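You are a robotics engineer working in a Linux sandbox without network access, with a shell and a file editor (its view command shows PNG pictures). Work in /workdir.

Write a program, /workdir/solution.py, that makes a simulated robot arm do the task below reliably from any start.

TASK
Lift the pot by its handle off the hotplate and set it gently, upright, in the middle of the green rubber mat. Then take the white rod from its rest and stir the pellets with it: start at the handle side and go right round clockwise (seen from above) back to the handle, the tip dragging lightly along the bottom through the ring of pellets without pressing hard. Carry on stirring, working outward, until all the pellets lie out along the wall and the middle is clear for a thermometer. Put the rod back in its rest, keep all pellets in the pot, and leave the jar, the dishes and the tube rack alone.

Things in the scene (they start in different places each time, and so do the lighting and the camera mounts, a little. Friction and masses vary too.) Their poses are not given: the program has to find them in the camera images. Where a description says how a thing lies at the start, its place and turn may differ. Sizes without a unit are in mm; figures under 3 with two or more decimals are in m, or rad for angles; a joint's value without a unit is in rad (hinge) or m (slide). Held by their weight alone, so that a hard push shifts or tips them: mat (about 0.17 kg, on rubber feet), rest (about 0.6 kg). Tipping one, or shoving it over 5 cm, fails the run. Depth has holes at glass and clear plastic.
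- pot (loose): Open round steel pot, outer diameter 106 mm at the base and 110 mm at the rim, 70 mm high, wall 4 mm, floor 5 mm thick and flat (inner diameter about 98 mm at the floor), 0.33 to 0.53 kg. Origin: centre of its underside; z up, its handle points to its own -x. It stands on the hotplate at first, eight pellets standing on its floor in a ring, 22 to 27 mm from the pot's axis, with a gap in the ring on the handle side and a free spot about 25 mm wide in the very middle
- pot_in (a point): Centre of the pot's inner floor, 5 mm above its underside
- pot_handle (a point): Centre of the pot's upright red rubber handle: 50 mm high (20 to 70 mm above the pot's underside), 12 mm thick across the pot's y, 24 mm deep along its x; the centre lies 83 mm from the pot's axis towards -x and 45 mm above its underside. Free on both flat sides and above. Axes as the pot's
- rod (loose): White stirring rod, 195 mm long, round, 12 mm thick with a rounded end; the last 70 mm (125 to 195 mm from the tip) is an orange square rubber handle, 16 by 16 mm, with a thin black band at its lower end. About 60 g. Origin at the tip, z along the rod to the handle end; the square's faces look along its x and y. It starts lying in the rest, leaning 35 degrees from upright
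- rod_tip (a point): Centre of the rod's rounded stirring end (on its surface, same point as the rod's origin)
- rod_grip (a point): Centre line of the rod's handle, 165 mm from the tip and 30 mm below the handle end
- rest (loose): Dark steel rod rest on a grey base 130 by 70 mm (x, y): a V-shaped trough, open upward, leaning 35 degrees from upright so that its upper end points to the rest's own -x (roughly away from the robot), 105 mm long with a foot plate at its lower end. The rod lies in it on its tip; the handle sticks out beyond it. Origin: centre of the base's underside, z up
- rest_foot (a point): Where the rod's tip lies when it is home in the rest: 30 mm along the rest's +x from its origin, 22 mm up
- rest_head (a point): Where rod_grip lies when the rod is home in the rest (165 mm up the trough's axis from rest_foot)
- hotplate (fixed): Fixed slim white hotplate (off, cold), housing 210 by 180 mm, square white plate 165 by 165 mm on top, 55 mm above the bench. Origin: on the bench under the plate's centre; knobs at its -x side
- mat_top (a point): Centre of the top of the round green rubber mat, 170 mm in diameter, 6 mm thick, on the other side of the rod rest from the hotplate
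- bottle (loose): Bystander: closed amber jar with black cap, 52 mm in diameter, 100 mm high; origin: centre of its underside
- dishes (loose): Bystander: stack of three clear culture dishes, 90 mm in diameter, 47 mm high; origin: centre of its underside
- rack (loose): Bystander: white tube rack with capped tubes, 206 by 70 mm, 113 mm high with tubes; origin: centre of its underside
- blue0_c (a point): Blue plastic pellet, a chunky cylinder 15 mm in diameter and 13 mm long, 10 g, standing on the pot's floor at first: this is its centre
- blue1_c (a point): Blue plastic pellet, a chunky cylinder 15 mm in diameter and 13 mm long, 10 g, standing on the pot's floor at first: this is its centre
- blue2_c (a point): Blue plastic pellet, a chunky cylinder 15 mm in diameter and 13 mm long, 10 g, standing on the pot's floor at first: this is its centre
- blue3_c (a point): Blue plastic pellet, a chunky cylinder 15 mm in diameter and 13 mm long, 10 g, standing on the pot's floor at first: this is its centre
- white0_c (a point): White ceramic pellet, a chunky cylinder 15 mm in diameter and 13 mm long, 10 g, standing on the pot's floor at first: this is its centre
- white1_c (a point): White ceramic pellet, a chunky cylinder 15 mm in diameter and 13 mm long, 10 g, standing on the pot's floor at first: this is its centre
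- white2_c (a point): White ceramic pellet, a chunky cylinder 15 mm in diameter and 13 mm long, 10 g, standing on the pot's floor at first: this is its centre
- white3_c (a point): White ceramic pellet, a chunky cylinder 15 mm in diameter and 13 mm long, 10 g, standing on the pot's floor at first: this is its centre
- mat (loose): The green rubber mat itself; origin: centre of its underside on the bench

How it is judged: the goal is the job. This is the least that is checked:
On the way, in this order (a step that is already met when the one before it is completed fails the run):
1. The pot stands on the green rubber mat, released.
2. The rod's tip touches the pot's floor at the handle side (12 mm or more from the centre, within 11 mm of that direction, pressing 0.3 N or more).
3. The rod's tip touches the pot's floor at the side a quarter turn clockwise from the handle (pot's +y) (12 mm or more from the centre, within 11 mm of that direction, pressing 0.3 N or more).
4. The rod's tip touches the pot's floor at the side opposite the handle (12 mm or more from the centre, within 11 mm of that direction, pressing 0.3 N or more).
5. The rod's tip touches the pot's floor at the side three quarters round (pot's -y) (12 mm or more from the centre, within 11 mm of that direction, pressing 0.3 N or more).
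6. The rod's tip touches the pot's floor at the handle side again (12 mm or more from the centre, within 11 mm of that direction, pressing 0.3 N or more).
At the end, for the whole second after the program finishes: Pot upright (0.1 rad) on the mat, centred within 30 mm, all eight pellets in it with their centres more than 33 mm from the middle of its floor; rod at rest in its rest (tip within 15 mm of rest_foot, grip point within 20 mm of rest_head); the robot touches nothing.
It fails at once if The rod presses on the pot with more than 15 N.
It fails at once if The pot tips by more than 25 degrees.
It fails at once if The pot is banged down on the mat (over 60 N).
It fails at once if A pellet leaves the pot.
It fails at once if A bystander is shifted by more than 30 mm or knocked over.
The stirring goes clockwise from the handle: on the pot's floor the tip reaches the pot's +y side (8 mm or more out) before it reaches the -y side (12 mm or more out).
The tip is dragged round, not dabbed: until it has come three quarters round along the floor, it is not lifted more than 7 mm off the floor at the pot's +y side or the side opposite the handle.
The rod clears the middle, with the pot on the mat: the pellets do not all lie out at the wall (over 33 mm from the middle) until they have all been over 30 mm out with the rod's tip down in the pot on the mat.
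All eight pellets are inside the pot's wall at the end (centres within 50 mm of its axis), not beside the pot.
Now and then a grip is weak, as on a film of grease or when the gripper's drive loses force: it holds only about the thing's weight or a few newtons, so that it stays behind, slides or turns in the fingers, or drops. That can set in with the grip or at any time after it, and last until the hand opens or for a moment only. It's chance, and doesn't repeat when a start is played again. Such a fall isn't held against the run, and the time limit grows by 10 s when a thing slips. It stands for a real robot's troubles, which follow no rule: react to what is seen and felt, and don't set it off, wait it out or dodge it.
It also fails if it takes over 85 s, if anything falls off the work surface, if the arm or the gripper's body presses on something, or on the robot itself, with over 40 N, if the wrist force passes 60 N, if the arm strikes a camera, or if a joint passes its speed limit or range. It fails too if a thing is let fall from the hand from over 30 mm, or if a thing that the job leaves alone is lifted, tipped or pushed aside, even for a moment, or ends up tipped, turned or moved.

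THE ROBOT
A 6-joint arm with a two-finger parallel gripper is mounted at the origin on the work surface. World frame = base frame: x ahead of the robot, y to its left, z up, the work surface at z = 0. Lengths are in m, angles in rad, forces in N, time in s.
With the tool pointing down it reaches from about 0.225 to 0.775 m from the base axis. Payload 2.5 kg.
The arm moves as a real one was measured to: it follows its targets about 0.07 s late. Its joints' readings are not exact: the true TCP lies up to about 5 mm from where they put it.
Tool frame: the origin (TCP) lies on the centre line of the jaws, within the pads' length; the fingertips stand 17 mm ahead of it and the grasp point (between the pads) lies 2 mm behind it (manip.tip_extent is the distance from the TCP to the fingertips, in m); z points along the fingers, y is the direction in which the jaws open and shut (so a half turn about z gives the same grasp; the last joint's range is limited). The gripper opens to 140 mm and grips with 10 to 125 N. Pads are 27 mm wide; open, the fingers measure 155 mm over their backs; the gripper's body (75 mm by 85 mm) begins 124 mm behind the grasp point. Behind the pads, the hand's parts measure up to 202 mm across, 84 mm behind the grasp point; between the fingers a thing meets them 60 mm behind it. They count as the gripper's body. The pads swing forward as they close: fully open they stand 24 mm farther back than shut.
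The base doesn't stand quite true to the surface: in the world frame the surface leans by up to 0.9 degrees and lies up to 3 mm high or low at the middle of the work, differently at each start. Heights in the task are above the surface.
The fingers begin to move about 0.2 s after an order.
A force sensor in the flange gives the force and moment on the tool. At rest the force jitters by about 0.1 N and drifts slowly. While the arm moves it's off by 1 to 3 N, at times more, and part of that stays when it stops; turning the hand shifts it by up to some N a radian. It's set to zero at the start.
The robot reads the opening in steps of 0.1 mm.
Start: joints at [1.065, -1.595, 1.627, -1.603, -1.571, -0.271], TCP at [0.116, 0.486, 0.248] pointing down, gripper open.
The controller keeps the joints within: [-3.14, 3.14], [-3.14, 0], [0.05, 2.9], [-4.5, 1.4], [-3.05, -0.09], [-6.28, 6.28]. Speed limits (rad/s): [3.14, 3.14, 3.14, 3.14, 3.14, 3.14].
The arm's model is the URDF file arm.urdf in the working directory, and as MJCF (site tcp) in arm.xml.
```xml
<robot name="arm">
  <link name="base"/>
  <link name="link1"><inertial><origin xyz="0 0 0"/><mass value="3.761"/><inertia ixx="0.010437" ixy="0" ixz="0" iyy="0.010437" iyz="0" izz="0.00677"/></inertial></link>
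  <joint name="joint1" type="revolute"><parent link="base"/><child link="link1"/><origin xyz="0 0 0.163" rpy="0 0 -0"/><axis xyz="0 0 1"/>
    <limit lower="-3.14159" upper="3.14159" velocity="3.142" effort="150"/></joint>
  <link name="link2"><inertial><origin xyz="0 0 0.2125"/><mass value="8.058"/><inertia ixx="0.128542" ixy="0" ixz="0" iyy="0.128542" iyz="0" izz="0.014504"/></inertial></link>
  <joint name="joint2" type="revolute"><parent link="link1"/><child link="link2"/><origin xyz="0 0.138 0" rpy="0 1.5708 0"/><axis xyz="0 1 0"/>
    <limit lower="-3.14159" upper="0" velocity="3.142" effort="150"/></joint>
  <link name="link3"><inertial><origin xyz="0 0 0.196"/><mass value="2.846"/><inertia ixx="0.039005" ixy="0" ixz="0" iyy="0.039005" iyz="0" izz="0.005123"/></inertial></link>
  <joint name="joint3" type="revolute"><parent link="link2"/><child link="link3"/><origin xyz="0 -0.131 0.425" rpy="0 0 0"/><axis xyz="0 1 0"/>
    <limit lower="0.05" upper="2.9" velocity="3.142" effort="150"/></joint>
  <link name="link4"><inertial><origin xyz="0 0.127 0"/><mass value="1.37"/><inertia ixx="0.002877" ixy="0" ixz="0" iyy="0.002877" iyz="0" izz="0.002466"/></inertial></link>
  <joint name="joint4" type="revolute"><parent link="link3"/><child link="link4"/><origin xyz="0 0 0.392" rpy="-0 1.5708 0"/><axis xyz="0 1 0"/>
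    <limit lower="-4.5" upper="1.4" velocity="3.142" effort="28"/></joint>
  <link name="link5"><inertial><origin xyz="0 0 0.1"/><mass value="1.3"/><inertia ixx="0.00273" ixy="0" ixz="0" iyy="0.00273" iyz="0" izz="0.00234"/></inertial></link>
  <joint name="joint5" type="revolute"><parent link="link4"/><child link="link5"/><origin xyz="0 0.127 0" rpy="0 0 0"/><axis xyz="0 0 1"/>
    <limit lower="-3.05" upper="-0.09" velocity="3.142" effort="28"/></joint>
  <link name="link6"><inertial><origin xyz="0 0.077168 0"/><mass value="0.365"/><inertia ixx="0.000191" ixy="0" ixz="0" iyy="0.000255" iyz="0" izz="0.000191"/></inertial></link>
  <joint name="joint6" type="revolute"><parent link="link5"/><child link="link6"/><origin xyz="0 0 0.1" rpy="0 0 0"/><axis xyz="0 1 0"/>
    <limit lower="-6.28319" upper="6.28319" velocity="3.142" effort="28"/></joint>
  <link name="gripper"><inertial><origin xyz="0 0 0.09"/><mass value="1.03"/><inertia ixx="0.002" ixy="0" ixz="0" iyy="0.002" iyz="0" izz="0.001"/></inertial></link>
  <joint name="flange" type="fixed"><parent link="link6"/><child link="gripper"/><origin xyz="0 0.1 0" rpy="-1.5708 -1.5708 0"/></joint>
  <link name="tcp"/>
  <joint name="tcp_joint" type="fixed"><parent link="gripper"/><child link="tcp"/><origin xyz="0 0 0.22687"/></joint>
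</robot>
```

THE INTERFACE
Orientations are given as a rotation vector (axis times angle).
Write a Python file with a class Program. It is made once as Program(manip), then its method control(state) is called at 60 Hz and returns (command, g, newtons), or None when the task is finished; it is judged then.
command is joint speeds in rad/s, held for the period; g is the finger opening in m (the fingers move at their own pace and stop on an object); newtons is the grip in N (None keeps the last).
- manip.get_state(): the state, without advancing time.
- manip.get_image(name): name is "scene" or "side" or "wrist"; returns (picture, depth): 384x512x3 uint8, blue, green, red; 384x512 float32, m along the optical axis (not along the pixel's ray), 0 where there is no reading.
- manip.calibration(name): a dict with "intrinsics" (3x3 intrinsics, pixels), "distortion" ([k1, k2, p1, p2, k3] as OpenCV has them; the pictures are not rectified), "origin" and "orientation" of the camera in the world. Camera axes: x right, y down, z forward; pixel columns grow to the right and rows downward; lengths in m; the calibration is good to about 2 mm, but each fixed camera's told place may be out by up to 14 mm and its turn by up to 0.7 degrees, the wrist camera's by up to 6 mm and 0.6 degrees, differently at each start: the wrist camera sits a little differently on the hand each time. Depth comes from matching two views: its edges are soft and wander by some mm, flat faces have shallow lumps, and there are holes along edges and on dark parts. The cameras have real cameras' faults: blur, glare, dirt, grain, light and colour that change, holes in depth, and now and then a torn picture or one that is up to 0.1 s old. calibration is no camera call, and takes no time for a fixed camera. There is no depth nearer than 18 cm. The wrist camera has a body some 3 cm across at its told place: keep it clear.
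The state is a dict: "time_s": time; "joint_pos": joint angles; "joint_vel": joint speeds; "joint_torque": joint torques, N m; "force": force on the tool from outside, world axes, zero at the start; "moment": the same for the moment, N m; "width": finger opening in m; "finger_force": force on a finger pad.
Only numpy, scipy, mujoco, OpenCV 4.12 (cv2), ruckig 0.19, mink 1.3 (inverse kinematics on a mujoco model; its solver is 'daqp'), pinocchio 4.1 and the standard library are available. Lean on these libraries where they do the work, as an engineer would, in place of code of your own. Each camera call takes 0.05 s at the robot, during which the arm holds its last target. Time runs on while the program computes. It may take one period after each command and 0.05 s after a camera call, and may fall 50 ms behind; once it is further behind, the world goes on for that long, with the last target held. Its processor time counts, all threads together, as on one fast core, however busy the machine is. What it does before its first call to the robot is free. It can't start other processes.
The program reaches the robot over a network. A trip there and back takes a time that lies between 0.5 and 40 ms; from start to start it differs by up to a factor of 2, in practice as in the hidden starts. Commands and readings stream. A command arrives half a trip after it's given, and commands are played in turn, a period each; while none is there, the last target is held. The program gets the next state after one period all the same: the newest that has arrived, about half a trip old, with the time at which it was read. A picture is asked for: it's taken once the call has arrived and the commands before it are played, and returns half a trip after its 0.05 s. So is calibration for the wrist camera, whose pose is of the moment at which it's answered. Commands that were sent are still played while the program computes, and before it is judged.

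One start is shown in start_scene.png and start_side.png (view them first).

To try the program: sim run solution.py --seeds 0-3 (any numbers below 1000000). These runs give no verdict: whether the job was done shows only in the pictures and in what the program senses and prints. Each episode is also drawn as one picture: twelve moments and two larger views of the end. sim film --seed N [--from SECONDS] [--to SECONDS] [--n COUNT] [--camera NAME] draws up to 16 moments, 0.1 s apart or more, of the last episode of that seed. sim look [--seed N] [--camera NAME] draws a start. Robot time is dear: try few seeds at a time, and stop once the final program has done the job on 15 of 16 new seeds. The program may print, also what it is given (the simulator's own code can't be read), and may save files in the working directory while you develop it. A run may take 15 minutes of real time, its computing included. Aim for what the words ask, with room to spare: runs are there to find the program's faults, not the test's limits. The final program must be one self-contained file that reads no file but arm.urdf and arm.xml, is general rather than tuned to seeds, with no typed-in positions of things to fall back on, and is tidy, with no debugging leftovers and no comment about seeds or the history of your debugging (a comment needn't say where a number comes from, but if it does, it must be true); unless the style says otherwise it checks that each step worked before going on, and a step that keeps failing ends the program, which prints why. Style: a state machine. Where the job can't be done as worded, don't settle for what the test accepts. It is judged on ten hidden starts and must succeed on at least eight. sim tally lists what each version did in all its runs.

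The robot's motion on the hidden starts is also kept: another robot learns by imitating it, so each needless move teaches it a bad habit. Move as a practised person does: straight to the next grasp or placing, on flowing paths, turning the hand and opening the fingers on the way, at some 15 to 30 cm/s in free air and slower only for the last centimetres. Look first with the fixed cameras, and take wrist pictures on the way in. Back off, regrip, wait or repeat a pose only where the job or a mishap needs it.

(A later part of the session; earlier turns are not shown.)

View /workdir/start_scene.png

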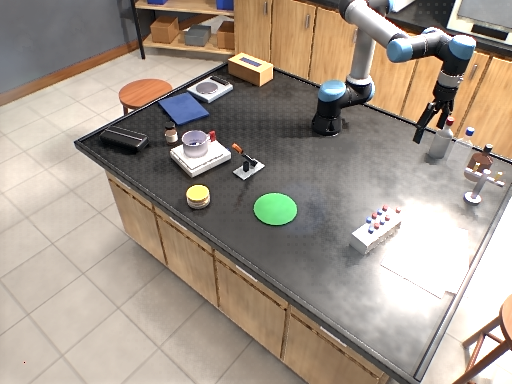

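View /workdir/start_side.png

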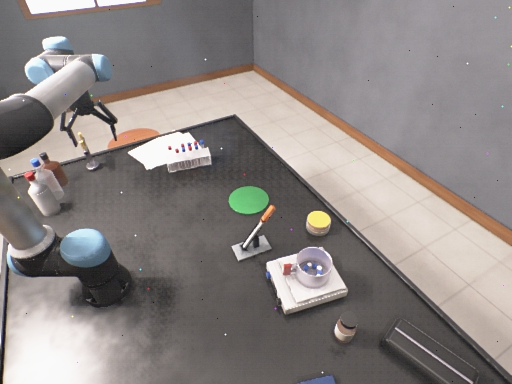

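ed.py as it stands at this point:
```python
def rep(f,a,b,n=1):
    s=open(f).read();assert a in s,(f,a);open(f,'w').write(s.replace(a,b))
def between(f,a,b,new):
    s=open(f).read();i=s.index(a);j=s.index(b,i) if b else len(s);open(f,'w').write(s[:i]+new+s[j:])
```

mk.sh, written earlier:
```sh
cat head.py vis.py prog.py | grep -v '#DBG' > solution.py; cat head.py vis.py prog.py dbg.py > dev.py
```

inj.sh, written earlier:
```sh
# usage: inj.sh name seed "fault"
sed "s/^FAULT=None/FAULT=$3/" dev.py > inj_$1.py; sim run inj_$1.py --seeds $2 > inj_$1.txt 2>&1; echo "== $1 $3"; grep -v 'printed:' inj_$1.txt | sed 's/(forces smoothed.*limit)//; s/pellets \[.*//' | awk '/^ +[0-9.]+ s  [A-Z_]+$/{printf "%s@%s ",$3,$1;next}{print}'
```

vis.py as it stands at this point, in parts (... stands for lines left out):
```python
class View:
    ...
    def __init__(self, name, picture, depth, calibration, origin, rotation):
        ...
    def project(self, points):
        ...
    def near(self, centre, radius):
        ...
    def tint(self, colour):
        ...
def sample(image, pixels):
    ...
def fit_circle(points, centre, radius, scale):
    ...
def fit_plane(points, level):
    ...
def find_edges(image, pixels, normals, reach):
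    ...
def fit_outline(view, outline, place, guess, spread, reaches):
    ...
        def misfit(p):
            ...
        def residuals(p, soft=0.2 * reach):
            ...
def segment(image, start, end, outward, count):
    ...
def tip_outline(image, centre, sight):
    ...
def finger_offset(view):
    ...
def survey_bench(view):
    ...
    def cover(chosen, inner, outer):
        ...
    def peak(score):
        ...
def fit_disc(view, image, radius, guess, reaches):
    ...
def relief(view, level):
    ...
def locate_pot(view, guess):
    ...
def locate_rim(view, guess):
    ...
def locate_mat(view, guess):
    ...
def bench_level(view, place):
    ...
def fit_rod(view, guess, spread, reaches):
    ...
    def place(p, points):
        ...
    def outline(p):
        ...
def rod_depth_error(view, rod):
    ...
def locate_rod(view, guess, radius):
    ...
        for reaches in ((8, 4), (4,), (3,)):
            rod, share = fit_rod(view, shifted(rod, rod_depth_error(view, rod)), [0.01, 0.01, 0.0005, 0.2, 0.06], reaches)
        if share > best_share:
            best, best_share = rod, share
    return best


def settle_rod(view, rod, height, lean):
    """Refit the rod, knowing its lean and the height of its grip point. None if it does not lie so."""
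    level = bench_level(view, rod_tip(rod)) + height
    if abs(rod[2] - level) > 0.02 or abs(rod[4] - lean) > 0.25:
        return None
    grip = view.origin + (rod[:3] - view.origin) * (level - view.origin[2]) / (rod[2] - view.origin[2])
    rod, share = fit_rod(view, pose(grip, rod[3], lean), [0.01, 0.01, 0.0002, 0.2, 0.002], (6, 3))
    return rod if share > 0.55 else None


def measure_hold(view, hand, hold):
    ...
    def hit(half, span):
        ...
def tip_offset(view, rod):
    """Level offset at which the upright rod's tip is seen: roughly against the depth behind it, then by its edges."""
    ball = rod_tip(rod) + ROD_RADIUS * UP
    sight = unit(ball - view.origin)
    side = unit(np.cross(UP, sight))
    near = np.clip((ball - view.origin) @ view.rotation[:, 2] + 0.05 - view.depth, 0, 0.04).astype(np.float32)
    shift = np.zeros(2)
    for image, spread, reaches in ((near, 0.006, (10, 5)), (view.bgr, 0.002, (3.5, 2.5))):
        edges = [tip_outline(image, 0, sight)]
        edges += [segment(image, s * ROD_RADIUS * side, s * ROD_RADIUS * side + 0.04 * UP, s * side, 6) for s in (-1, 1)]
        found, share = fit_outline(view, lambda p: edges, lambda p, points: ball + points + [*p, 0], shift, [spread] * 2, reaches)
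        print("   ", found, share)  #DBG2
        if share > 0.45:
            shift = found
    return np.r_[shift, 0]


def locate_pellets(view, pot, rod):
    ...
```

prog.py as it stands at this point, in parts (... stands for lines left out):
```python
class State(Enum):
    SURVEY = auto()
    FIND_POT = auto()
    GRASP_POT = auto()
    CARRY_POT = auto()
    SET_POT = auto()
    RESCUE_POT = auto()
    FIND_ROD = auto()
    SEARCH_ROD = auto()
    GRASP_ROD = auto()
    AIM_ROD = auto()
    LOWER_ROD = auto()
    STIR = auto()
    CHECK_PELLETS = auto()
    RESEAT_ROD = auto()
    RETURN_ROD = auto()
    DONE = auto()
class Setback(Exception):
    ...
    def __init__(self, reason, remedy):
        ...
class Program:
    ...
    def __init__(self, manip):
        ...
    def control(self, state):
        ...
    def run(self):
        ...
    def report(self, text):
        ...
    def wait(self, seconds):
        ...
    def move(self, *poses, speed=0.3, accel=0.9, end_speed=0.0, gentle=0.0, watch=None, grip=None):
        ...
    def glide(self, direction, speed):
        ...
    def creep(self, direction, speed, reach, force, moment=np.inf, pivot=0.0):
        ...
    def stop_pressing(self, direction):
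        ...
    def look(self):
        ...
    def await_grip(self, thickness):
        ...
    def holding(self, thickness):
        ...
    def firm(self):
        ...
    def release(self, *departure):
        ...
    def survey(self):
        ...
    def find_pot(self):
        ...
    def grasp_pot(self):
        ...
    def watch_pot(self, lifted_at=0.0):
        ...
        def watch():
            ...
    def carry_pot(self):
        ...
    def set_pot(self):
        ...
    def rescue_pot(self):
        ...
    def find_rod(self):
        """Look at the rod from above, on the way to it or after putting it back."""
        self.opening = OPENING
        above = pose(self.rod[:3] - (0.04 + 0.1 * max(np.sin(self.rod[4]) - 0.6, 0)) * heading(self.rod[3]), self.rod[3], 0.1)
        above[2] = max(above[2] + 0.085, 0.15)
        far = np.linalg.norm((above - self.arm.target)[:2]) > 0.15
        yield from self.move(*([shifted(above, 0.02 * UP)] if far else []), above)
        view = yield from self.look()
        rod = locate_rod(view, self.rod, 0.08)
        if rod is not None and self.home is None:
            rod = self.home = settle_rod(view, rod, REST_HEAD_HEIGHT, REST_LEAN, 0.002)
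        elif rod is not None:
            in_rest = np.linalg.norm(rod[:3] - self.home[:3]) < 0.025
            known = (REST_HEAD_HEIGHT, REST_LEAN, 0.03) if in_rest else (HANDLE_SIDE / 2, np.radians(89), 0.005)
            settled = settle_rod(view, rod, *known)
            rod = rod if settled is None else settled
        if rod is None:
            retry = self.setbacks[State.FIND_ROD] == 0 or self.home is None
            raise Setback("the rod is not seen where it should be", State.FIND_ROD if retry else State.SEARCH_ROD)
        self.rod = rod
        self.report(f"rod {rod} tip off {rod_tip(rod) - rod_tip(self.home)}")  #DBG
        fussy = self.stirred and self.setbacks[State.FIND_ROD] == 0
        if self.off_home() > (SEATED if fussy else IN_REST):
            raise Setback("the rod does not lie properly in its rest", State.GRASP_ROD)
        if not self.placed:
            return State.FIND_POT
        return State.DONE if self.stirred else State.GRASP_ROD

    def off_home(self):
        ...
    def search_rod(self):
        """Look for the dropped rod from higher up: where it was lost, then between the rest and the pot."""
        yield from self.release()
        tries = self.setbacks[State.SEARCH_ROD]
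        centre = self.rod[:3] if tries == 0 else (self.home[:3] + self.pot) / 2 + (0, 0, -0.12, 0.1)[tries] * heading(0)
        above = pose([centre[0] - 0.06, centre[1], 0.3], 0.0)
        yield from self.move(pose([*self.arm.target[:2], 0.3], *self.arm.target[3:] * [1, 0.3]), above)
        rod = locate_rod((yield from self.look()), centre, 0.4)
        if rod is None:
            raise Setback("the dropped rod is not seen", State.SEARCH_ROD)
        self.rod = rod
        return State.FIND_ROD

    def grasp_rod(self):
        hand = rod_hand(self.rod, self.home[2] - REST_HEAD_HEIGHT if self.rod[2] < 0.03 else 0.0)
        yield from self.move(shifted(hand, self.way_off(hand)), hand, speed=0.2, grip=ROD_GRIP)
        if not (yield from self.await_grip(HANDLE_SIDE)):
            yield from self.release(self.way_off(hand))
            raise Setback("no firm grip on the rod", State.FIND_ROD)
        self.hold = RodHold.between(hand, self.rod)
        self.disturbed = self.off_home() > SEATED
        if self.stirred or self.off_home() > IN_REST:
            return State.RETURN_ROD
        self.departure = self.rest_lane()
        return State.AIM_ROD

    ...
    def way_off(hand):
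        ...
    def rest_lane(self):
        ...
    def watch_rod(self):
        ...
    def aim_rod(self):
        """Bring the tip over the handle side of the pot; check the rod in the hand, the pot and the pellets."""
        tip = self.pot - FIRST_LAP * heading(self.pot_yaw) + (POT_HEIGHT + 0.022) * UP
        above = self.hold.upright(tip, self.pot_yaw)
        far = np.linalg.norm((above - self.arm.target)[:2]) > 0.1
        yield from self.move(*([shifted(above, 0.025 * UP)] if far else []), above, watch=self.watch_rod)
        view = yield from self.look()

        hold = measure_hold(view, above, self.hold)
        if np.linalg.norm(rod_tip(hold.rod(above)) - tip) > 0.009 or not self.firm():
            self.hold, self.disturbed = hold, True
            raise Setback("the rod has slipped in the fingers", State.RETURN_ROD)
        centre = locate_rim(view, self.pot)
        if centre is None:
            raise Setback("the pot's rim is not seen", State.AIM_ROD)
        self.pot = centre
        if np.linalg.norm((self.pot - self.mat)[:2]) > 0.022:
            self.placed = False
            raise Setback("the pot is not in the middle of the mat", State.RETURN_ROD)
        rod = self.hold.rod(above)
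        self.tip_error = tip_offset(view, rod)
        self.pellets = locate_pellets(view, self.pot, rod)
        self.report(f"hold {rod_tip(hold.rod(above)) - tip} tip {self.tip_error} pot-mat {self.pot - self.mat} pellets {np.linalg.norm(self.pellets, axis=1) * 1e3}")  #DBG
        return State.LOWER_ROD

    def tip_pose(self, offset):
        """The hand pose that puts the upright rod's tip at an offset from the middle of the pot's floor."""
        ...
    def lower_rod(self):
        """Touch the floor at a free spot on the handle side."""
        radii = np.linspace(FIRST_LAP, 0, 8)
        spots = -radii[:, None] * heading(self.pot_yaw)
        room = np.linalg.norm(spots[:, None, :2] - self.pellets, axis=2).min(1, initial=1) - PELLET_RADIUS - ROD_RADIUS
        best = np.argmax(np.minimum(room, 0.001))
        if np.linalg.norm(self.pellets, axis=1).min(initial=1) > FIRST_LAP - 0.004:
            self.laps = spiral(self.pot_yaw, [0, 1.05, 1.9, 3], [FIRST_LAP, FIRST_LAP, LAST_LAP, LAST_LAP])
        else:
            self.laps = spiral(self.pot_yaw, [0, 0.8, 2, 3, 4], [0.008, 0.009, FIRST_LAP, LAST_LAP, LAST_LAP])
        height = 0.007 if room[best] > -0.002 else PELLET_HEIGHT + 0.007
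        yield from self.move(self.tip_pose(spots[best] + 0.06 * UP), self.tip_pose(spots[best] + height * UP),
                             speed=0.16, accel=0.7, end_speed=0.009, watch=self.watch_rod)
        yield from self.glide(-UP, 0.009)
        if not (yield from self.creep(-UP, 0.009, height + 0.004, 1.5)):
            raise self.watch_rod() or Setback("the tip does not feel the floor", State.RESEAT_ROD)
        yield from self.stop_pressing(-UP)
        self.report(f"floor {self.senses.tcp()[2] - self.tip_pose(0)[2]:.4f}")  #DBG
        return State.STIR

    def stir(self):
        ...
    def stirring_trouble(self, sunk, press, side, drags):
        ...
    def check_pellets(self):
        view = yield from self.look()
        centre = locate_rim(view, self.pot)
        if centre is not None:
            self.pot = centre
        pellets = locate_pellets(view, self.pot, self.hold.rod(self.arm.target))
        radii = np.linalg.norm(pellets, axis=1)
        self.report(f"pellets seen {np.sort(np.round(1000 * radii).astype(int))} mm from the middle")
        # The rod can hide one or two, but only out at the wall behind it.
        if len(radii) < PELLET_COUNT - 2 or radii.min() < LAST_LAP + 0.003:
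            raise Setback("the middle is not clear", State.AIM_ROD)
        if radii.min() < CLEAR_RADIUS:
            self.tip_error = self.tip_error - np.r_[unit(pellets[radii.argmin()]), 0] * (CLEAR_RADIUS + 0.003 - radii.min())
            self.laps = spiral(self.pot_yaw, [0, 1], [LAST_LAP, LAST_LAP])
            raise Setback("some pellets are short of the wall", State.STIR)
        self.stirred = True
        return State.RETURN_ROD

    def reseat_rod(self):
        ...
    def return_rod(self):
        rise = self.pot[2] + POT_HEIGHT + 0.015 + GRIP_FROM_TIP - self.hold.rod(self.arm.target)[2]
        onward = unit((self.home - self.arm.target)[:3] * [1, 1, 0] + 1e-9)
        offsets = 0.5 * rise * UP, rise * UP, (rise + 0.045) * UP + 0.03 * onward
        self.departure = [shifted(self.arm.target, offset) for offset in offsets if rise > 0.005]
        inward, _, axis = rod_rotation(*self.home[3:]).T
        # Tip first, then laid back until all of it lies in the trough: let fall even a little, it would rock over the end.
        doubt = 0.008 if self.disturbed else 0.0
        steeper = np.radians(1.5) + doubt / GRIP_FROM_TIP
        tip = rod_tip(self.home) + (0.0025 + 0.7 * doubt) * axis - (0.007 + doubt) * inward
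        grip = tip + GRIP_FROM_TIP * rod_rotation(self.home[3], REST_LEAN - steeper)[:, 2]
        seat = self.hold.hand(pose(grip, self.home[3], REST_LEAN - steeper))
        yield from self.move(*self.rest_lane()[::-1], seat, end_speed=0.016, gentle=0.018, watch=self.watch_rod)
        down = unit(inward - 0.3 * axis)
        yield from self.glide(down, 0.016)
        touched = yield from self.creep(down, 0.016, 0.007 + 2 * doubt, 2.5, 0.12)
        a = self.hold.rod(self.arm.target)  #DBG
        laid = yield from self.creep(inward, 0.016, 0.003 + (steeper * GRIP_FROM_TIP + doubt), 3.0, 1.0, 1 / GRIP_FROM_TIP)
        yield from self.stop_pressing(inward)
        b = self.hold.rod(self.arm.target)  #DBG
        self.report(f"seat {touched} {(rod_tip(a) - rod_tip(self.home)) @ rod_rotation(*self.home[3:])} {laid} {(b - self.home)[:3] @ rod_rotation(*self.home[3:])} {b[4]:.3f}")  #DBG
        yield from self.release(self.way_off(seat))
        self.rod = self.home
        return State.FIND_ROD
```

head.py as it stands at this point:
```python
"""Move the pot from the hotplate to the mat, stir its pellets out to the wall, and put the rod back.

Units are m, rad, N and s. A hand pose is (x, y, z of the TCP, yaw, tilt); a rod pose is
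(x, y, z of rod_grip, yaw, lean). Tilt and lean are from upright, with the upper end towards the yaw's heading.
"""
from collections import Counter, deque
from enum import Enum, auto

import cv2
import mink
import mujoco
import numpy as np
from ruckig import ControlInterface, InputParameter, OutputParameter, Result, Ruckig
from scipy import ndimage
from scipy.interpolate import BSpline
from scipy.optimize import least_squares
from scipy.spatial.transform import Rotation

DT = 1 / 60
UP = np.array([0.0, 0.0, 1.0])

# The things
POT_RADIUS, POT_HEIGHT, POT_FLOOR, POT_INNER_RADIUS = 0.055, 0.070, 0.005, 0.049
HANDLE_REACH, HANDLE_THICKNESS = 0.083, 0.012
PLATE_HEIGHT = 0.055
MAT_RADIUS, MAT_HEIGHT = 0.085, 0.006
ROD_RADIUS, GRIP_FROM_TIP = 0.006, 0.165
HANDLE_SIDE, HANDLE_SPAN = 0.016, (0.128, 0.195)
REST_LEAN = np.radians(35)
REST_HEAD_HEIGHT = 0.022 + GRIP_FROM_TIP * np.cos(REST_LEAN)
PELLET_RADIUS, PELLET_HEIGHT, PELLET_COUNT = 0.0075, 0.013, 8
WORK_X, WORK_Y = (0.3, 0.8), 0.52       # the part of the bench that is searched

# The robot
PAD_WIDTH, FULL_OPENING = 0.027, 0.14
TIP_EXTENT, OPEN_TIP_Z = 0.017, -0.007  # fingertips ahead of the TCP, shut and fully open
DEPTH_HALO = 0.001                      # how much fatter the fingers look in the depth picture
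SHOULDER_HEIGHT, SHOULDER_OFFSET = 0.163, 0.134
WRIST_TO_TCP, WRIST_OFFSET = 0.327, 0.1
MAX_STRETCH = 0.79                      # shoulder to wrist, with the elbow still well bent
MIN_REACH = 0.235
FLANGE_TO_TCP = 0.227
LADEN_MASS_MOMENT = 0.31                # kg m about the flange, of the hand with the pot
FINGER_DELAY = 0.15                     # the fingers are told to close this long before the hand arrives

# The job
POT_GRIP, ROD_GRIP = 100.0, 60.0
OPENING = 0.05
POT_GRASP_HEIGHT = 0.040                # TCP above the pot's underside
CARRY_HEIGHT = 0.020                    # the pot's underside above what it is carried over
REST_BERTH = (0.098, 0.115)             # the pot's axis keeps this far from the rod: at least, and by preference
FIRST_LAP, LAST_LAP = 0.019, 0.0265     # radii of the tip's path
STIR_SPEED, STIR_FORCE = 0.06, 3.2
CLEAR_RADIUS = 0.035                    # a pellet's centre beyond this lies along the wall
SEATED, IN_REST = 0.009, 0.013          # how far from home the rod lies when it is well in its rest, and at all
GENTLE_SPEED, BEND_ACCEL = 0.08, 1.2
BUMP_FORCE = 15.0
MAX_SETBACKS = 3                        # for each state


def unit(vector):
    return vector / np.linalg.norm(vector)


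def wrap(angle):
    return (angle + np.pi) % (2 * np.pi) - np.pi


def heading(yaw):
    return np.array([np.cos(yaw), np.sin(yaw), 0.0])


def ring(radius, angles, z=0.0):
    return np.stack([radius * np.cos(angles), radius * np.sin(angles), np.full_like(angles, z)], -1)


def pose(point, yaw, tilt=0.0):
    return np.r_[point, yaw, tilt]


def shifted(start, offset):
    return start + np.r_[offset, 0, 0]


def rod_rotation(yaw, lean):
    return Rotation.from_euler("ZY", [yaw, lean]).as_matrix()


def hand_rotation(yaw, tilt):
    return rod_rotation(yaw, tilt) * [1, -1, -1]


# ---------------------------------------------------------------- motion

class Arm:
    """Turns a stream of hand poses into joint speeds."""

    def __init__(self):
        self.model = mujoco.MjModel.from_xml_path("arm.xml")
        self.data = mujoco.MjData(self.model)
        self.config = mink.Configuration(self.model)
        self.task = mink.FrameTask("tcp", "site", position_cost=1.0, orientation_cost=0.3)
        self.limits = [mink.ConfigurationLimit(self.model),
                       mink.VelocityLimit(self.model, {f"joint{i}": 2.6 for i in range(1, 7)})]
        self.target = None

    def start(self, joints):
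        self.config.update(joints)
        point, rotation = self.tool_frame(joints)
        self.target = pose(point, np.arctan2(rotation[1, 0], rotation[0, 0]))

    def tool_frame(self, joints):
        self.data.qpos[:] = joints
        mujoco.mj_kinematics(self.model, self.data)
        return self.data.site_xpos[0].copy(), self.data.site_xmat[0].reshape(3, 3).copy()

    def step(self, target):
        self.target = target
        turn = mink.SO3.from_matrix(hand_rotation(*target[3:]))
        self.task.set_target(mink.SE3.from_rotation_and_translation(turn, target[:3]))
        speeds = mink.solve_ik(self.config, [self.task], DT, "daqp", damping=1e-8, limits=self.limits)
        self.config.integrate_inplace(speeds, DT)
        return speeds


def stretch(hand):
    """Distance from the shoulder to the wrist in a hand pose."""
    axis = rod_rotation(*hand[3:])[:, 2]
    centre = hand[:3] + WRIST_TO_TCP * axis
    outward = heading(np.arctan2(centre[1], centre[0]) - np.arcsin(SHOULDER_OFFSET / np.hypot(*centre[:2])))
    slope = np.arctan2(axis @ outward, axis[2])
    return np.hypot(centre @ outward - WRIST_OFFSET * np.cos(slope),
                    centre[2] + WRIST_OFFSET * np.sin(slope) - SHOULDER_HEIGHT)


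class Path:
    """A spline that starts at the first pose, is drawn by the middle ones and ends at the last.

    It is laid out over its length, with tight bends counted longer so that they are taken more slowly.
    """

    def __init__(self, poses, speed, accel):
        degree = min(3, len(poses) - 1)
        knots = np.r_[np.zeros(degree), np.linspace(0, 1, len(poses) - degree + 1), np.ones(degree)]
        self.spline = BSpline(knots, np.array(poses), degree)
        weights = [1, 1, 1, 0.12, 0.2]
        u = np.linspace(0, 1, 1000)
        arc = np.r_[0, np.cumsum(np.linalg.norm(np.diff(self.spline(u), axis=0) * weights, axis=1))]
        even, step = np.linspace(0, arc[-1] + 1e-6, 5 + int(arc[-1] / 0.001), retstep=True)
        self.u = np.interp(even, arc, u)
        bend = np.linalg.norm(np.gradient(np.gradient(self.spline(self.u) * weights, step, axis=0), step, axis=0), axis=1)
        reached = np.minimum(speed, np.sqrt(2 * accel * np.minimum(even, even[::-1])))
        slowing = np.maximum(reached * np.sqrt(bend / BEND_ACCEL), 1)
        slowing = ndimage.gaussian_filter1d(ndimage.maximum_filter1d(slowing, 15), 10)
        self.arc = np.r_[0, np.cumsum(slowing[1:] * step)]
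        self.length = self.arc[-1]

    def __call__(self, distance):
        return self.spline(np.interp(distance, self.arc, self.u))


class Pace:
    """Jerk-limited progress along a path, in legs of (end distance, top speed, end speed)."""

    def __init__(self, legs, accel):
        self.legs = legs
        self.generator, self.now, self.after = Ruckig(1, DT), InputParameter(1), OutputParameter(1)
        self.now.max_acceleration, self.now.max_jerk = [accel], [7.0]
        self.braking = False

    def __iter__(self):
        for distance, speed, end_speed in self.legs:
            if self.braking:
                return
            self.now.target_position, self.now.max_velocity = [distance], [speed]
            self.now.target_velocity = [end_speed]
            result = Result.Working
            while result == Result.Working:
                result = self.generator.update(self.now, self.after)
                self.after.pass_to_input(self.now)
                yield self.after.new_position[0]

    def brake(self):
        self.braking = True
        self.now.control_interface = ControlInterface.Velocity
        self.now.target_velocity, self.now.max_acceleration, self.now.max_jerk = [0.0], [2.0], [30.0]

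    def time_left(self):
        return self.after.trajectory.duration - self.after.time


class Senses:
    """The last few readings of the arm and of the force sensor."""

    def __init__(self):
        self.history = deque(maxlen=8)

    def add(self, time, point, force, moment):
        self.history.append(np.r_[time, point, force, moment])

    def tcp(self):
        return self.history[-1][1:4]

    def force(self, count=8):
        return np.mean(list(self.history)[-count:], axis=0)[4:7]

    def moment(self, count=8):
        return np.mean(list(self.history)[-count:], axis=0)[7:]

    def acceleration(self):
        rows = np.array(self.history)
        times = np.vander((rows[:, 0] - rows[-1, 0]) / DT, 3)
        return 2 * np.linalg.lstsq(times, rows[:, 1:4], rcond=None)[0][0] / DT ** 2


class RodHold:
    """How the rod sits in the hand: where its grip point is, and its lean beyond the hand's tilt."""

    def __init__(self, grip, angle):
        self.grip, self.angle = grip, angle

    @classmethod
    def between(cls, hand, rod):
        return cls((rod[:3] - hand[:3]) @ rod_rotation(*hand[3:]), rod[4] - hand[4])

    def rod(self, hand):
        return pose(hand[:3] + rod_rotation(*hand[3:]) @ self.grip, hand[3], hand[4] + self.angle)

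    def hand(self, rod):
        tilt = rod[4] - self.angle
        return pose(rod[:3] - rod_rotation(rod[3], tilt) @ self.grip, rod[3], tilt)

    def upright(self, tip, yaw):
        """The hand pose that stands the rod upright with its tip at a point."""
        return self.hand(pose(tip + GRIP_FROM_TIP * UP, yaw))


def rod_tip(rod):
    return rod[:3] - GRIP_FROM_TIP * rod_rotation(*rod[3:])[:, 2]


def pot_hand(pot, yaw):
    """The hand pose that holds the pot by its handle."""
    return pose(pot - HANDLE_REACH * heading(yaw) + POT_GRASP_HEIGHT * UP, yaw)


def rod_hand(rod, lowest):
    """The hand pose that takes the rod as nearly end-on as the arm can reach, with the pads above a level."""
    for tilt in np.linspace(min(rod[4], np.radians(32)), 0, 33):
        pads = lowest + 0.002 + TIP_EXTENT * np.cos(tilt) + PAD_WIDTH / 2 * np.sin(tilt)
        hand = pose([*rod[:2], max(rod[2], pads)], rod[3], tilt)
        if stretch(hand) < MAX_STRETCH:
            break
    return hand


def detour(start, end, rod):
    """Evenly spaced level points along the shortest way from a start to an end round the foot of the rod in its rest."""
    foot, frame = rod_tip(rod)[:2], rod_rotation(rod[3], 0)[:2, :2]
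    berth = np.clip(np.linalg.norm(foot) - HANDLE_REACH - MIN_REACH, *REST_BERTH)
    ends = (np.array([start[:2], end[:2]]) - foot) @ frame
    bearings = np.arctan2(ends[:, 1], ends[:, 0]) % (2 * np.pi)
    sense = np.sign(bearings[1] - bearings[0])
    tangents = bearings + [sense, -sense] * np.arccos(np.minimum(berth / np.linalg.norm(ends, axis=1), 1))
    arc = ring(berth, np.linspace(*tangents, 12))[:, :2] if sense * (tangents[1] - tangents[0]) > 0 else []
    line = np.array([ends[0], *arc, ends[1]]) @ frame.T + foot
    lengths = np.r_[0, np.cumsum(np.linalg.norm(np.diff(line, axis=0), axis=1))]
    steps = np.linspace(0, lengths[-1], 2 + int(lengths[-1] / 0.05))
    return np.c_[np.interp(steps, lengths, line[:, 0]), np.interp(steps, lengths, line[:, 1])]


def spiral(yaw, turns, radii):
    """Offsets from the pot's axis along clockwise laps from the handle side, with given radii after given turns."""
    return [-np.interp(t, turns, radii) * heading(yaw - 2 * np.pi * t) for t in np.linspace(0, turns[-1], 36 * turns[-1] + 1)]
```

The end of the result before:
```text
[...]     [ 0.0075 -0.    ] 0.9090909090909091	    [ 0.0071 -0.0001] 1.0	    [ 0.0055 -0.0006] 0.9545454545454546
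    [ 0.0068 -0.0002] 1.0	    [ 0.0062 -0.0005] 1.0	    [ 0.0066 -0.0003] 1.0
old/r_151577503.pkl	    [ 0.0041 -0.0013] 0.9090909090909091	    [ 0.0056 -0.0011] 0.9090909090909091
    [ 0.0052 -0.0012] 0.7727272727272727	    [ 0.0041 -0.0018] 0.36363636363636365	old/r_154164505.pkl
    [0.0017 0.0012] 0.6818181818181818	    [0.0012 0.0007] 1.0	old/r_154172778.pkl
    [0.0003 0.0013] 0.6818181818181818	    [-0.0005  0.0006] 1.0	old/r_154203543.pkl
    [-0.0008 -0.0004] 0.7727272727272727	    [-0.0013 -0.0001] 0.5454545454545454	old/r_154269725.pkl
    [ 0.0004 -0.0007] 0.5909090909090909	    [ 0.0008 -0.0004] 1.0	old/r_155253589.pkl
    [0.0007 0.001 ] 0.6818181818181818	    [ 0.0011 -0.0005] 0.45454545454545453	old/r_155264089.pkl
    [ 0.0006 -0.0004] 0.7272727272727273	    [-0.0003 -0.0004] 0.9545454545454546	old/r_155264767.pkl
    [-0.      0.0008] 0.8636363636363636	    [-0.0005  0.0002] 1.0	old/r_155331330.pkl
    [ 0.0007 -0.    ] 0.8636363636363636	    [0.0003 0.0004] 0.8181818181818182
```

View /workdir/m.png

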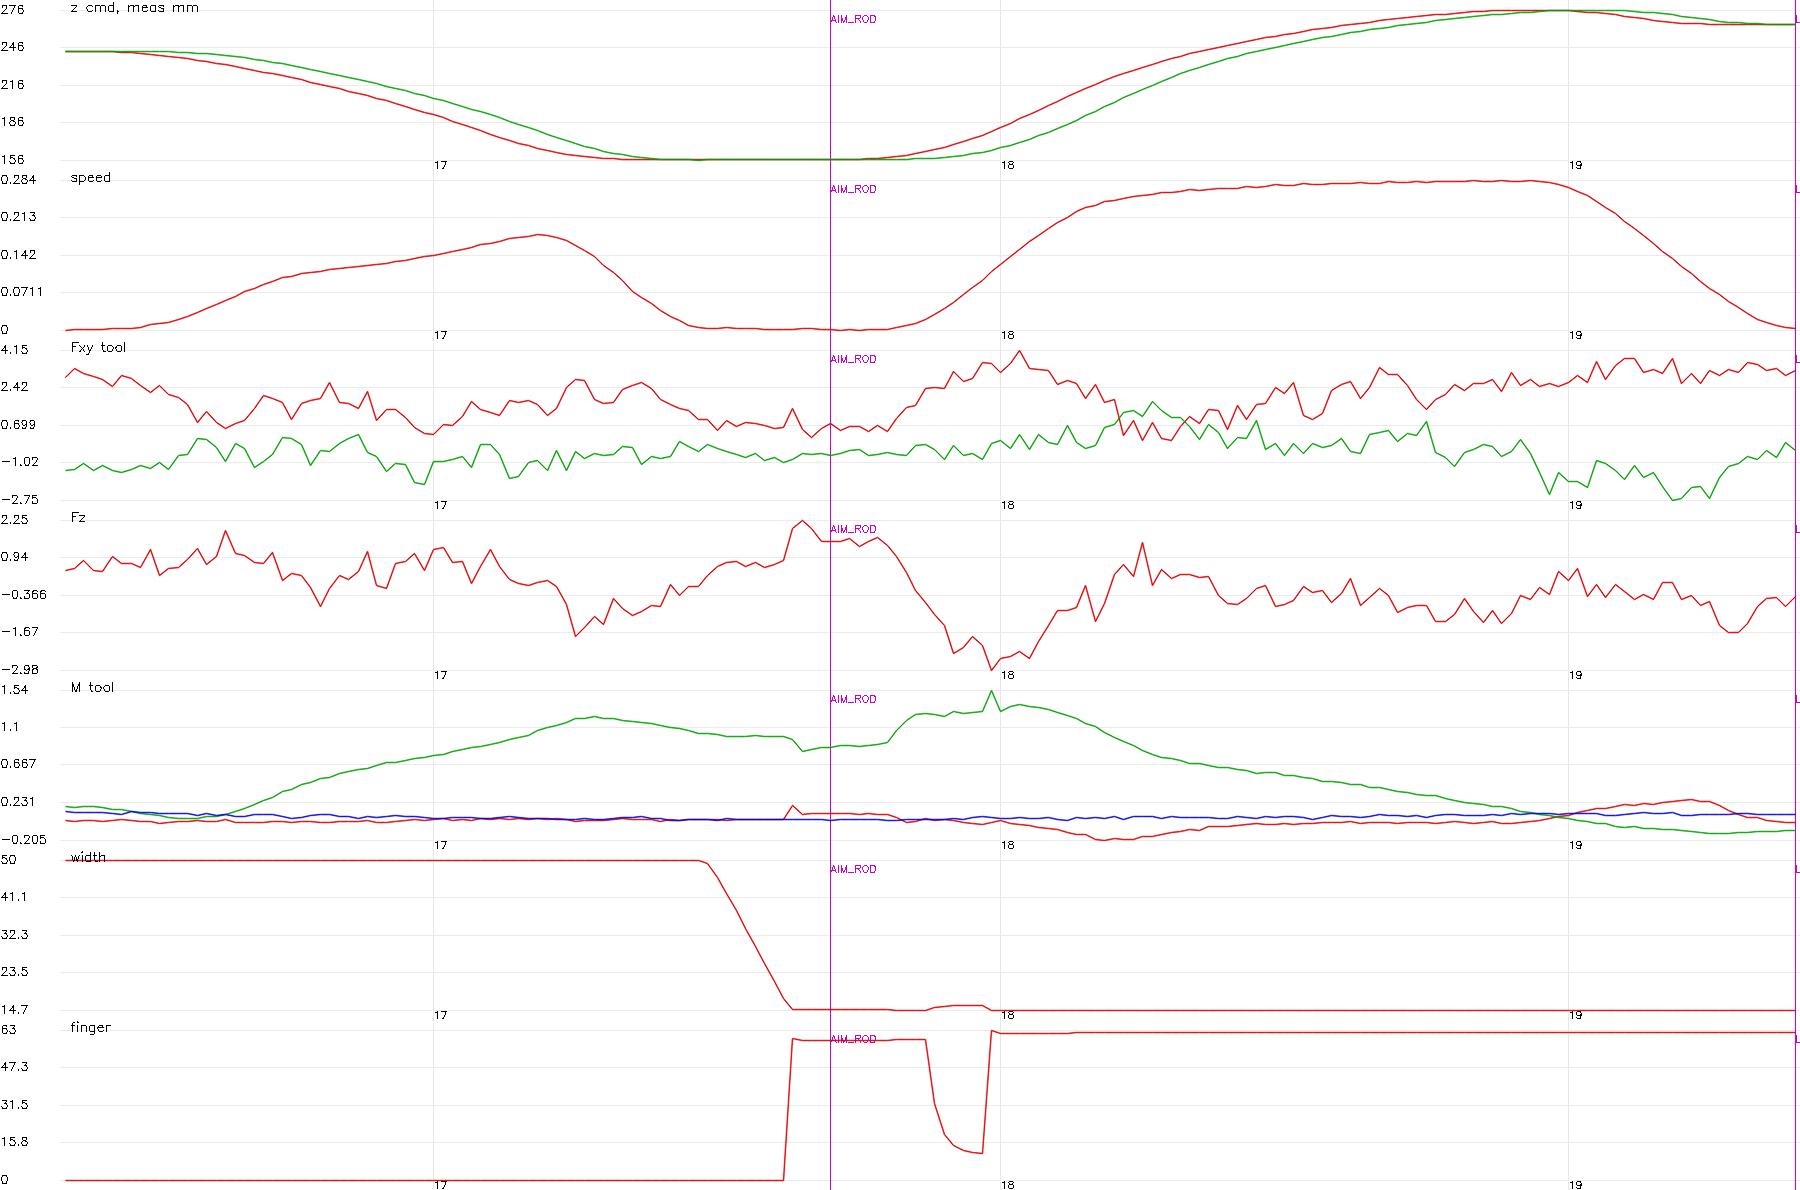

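```bash
cd /workdir; python - <<'E'
from ed import *
rep('vis.py','''        print("   ", found, share)  #DBG2
        if share > 0.45:
            shift = found
''','''        if share > 0.45:
            # The depth's edges wander, so a small offset found in them is only half believed.
            shift = found / 2 if image is near and np.linalg.norm(found) < 0.0045 else found
''')
between('prog.py','''        if rod is not None and self.home is None:''','        if rod is None:','''        if rod is not None and self.home is None:
            rod = self.home = settle_rod(view, rod, REST_HEAD_HEIGHT, REST_LEAN)
''')
between('prog.py','        fussy =','        if not self.placed:','''        fussy = self.stirred and self.setbacks[State.FIND_ROD] == 0
        if self.off_home() > (SEATED if fussy else IN_REST):
            raise Setback("the rod does not lie properly in its rest", State.GRASP_ROD)
''')
rep('vis.py','''def settle_rod(view, rod, height, lean):
    """Refit the rod, knowing its lean and the height of its grip point. None if it does not lie so."""
    level = bench_level(view, rod_tip(rod)) + height
    if abs(rod[2] - level) > 0.02 or abs(rod[4] - lean) > 0.25:''','''def settle_rod(view, rod):
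    """Refit the rod with the lean and the height that it has in its rest. None if it does not lie so."""
    level = bench_level(view, rod_tip(rod)) + REST_HEAD_HEIGHT
    if abs(rod[2] - level) > 0.02 or abs(rod[4] - REST_LEAN) > 0.25:''')
rep('vis.py','pose(grip, rod[3], lean)','pose(grip, rod[3], REST_LEAN)')
rep('prog.py','settle_rod(view, rod, REST_HEAD_HEIGHT, REST_LEAN)','settle_rod(view, rod)')
rep('prog.py','''self.home[2] - REST_HEAD_HEIGHT if self.rod[2] < 0.03 else 0.0)''','''self.rod[2] - HANDLE_SIDE / 2 if self.rod[4] > np.radians(75) else 0.0)''')
rep('prog.py','''        self.disturbed = self.off_home() > SEATED
        if self.stirred or self.off_home() > IN_REST:
''','''        self.disturbed = self.off_home() > 0.004
        if self.stirred or not self.placed or self.off_home() > 0.04 or not self.hold.fit_to_stir():
''')
rep('head.py','''    def upright(self''','''    def fit_to_stir(self):
        """Whether the rod is well between the pads, with its tip in the wrist camera's view."""
        return np.radians(-20) < self.angle < np.radians(15) and np.linalg.norm(self.grip) < 0.018

    def upright(self''')
between('prog.py','        hold = measure_hold(view, above, self.hold)\n        if np.linalg','        centre = locate_rim','''        hold = measure_hold(view, above, self.hold)
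        if np.linalg.norm(rod_tip(hold.rod(above)) - tip) > 0.009 or not self.firm():
            self.hold, self.disturbed = hold, True
            usable = self.firm() and hold.fit_to_stir() and self.setbacks[State.AIM_ROD] < 2
            raise Setback("the rod has slipped in the fingers", State.AIM_ROD if usable else State.RETURN_ROD)
''')
between('prog.py','        rod = self.hold.rod(above)\n        self.tip_error','        self.report(f"hold','''        rod = self.hold.rod(above)
        self.tip_error = tip_offset(view, rod)
        self.pellets = locate_pellets(view, self.pot, shifted(rod, self.tip_error))
        turned = self.tip_error @ heading(self.pot_yaw)
        if abs(turned) > 0.003:
            self.hold, self.disturbed = RodHold(self.hold.grip, self.hold.angle - turned / GRIP_FROM_TIP), True
            self.tip_error -= turned * heading(self.pot_yaw)
''')
rep('prog.py','locate_pellets(view, self.pot, self.hold.rod(self.arm.target))','locate_pellets(view, self.pot, shifted(self.hold.rod(self.arm.target), self.tip_error))')
rep('prog.py','''        height = 0.007 if room[best] > -0.002 else PELLET_HEIGHT + 0.007
''','''        doubt = 0.012 if self.disturbed else 0.007
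        height = doubt if room[best] > -0.002 else doubt + PELLET_HEIGHT
''')
rep('prog.py','height + 0.004, 1.5','height + doubt - 0.002, 1.5')
rep('prog.py','''for offset in offsets if rise > 0.005]
''','''for offset in offsets if rise > 0.005]
        lane = self.rest_lane()[::-1]
        if np.linalg.norm(self.hold.rod(self.arm.target)[:3] - self.home[:3]) < 0.04:
            self.departure, lane = [shifted(self.arm.target, 0.03 * UP)], lane[1:]
''')
rep('prog.py','*self.rest_lane()[::-1], seat','*lane, seat')
between('prog.py','        a = self.hold.rod(self.arm.target)  #DBG','        yield from self.stop_pressing(inward)','''        a = self.hold.rod(self.arm.target)  #DBG
        if self.disturbed:
            yield from self.creep(-axis, 0.016, self.hold.rod(self.arm.target)[:3] @ axis - self.home[:3] @ axis + doubt, 2.5)
        gap = (self.home - self.hold.rod(self.arm.target))[:3] @ inward
        laid = yield from self.creep(inward, 0.016, gap + 0.0025, 3.0, 1.0, 1 / GRIP_FROM_TIP)
''')
rep('head.py','SEATED, IN_REST = 0.009, 0.013 ','SEATED, IN_REST = 0.010, 0.013 ')
E
sh mk.sh; mv data/r_* old/
sh inj.sh a 16 "('AIM_ROD',0.45,0.3,0.03)" > o1 & sh inj.sh b 17 "('STIR',0.8,99,0.0159)" >o2 & sh inj.sh c 18 "('STIR',1.2,0.3,0.03)" > o3 & sh inj.sh d 19 "('RETURN_ROD',0.9,0.3,0.03)" > o4; wait; cat o1 o2 o3 o4
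```

```text
== a ('AIM_ROD',0.45,0.3,0.03)
seed 16: ran (41.15 s, 0.65 s of it while the program computed)
  peaks : {'wrist_N': 11.98, 'joint_speed': 0.83}
SURVEY@0.0 FIND_POT@0.3 GRASP_POT@3.7 CARRY_POT@4.9       5.6 s  setback: the pot is slipping in the fingers
RESCUE_POT@5.6 FIND_POT@7.5 GRASP_POT@8.3 CARRY_POT@9.6 SET_POT@12.3 FIND_ROD@14.4      16.3 s  rod [ 0.6106 -0.0061  0.1637 -0.1334  0.611 ] tip off [0. 0. 0.]
GRASP_ROD@16.3 AIM_ROD@17.8      18.8 s  setback: the rod slipped out of the fingers
SEARCH_ROD@18.8 FIND_ROD@19.7      21.1 s  rod [0.7249 0.0934 0.0145 0.0542 1.5646] tip off [ 0.0433  0.078  -0.0151]
     21.1 s  setback: the rod does not lie properly in its rest
GRASP_ROD@21.1 RETURN_ROD@22.7      26.7 s  seat True [-0.001   0.      0.0039] True [-0.0133  0.     -0.0027] 0.538
FIND_ROD@26.9      28.1 s  rod [ 0.6058 -0.0063  0.1436 -0.1709  0.794 ] tip off [-0.027   0.0072 -0.0007]
     28.1 s  setback: the rod does not lie properly in its rest
GRASP_ROD@28.1 AIM_ROD@29.6      31.4 s  setback: the rod has slipped in the fingers
RETURN_ROD@31.4      34.1 s  seat True [-0.0114  0.      0.007 ] True [-0.0238 -0.     -0.0038] 0.541
FIND_ROD@34.3      35.2 s  setback: the rod is not seen where it should be
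SEARCH_ROD@35.2      36.0 s  setback: the dropped rod is not seen
SEARCH_ROD@36.0      37.2 s  setback: the dropped rod is not seen
SEARCH_ROD@37.2      38.3 s  setback: the dropped rod is not seen
SEARCH_ROD@38.3      39.6 s  giving up, SEARCH_ROD keeps failing: the dropped rod is not seen
    saved data/r_159704320.pkl
seed 16 drawn, picture: /workdir/pics/film_36_16.png
1 run
== b ('STIR',0.8,99,0.0159)
seed 17: ran (41.37 s, 0.5 s of it while the program computed)
  peaks : {'wrist_N': 6.22, 'joint_speed': 0.4}
SURVEY@0.0 FIND_POT@0.3 GRASP_POT@2.5 CARRY_POT@3.6 SET_POT@6.8 FIND_ROD@8.8      10.6 s  rod [ 0.5345  0.0449  0.1592 -0.1972  0.6107] tip off [0. 0. 0.]
GRASP_ROD@10.6 AIM_ROD@12.1      13.7 s  hold [ 0.     0.    -0.001] tip [ 0.0003 -0.0001  0.    ] pot-mat [ 0.0008 -0.001   0.001 ] 
LOWER_ROD@13.7      15.6 s  floor -0.0008
STIR@15.6      17.4 s  setback: the rod slides in the fingers
RESEAT_ROD@17.4 RETURN_ROD@18.3      22.1 s  seat True [0.0016 0.     0.0031] True [-0.0004  0.     -0.0027] 0.607
FIND_ROD@22.4      23.4 s  rod [ 0.5341  0.0446  0.1599 -0.2014  0.6293] tip off [-0.0028  0.0007  0.0024]
GRASP_ROD@23.4 AIM_ROD@24.9      26.5 s  hold [ 0.     0.    -0.004] tip [ 0.0012 -0.0003  0.    ] pot-mat [ 0.0008 -0.0009  0.001 ] 
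LOWER_ROD@26.5      28.3 s  floor 0.0005
STIR@28.3 CHECK_PELLETS@35.7      35.8 s  pellets seen [37 38 39 39 39 39 40 41] mm from the middle
RETURN_ROD@35.8      38.6 s  seat True [-0.0001  0.      0.0004] True [-0.0021  0.      0.0004] 0.607
FIND_ROD@38.9      39.9 s  rod [ 0.5313  0.0451  0.1564 -0.1996  0.6112] tip off [-0.0033  0.0005 -0.0028]
     39.9 s  finished: the pot is on the mat, its middle is clear and the rod is in its rest
    saved data/r_159514707.pkl
seed 17 drawn, picture: /workdir/pics/film_37_17.png
1 run
== c ('STIR',1.2,0.3,0.03)
seed 18: ran (25.79 s, 0.54 s of it while the program computed)
  peaks : {'wrist_N': 6.32, 'joint_speed': 0.33}
SURVEY@0.0 FIND_POT@0.3 GRASP_POT@3.6 CARRY_POT@4.8 SET_POT@7.9 FIND_ROD@10.0      11.8 s  rod [0.6126 0.0504 0.1566 0.152  0.6097] tip off [0. 0. 0.]
GRASP_ROD@11.8 AIM_ROD@13.3      15.0 s  hold [0.    0.    0.005] tip [-0.      0.0004  0.    ] pot-mat [0.0002 0.     0.0008] 
LOWER_ROD@15.0      17.1 s  floor -0.0023
STIR@17.1      18.7 s  setback: the rod slides in the fingers
RESEAT_ROD@18.7      19.6 s  setback: the rod slipped out of the fingers
SEARCH_ROD@19.6      20.7 s  setback: the dropped rod is not seen
SEARCH_ROD@20.7      21.7 s  setback: the dropped rod is not seen
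SEARCH_ROD@21.7      22.9 s  setback: the dropped rod is not seen
SEARCH_ROD@22.9      24.3 s  giving up, SEARCH_ROD keeps failing: the dropped rod is not seen
    saved data/r_159349846.pkl
seed 18 drawn, picture: /workdir/pics/film_34_18.png
1 run
== d ('RETURN_ROD',0.9,0.3,0.03)
seed 19: ran (46.32 s, 0.72 s of it while the program computed)
  peaks : {'wrist_N': 10.01, 'joint_speed': 0.83}
SURVEY@0.0 FIND_POT@0.3 GRASP_POT@3.3 CARRY_POT@4.5 SET_POT@7.0 FIND_ROD@9.1      10.9 s  rod [ 0.6361  0.0926  0.1593 -0.0639  0.6099] tip off [0. 0. 0.]
GRASP_ROD@10.9 AIM_ROD@12.4      14.1 s  hold [ 0.     0.    -0.001] tip [ 0.0011 -0.      0.    ] pot-mat [0.0005 0.0001 0.0008] 
LOWER_ROD@14.1      16.1 s  floor -0.0013
STIR@16.1 CHECK_PELLETS@23.5      23.6 s  pellets seen [37 38 38 39 39 39 40 42] mm from the middle
RETURN_ROD@23.6      25.0 s  setback: the rod slipped out of the fingers
SEARCH_ROD@25.0 FIND_ROD@25.9      27.5 s  rod [ 0.7345  0.097   0.0133 -0.5353  1.5275] tip off [ 0.051   0.0825 -0.0178]
     27.5 s  setback: the rod does not lie properly in its rest
GRASP_ROD@27.5 RETURN_ROD@29.1      33.1 s  seat True [0.0031 0.     0.0027] True [-0.009   0.     -0.0018] 0.539
FIND_ROD@33.4      34.5 s  rod [ 0.6288  0.0922  0.1398 -0.0898  0.7667] tip off [-0.027   0.0039 -0.0031]
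     34.5 s  setback: the rod does not lie properly in its rest
GRASP_ROD@34.5 RETURN_ROD@36.0      38.4 s  seat True [0.0036 0.     0.0025] True [-0.0085  0.     -0.0025] 0.543
FIND_ROD@38.7      39.6 s  rod [ 0.6287  0.0919  0.139  -0.094   0.7675] tip off [-0.0272  0.004  -0.0038]
     39.6 s  setback: the rod does not lie properly in its rest
GRASP_ROD@39.6 RETURN_ROD@41.2      43.6 s  seat True [0.0042 0.     0.0024] True [-0.008   0.     -0.0032] 0.539
FIND_ROD@43.9      44.8 s  rod [ 0.6274  0.0922  0.1379 -0.073   0.7625] tip off [-0.0281  0.0019 -0.0055]
     44.8 s  giving up, FIND_ROD keeps failing: the rod does not lie properly in its rest
    saved data/r_159584385.pkl
seed 19 drawn, picture: /workdir/pics/film_35_19.png
1 run
```

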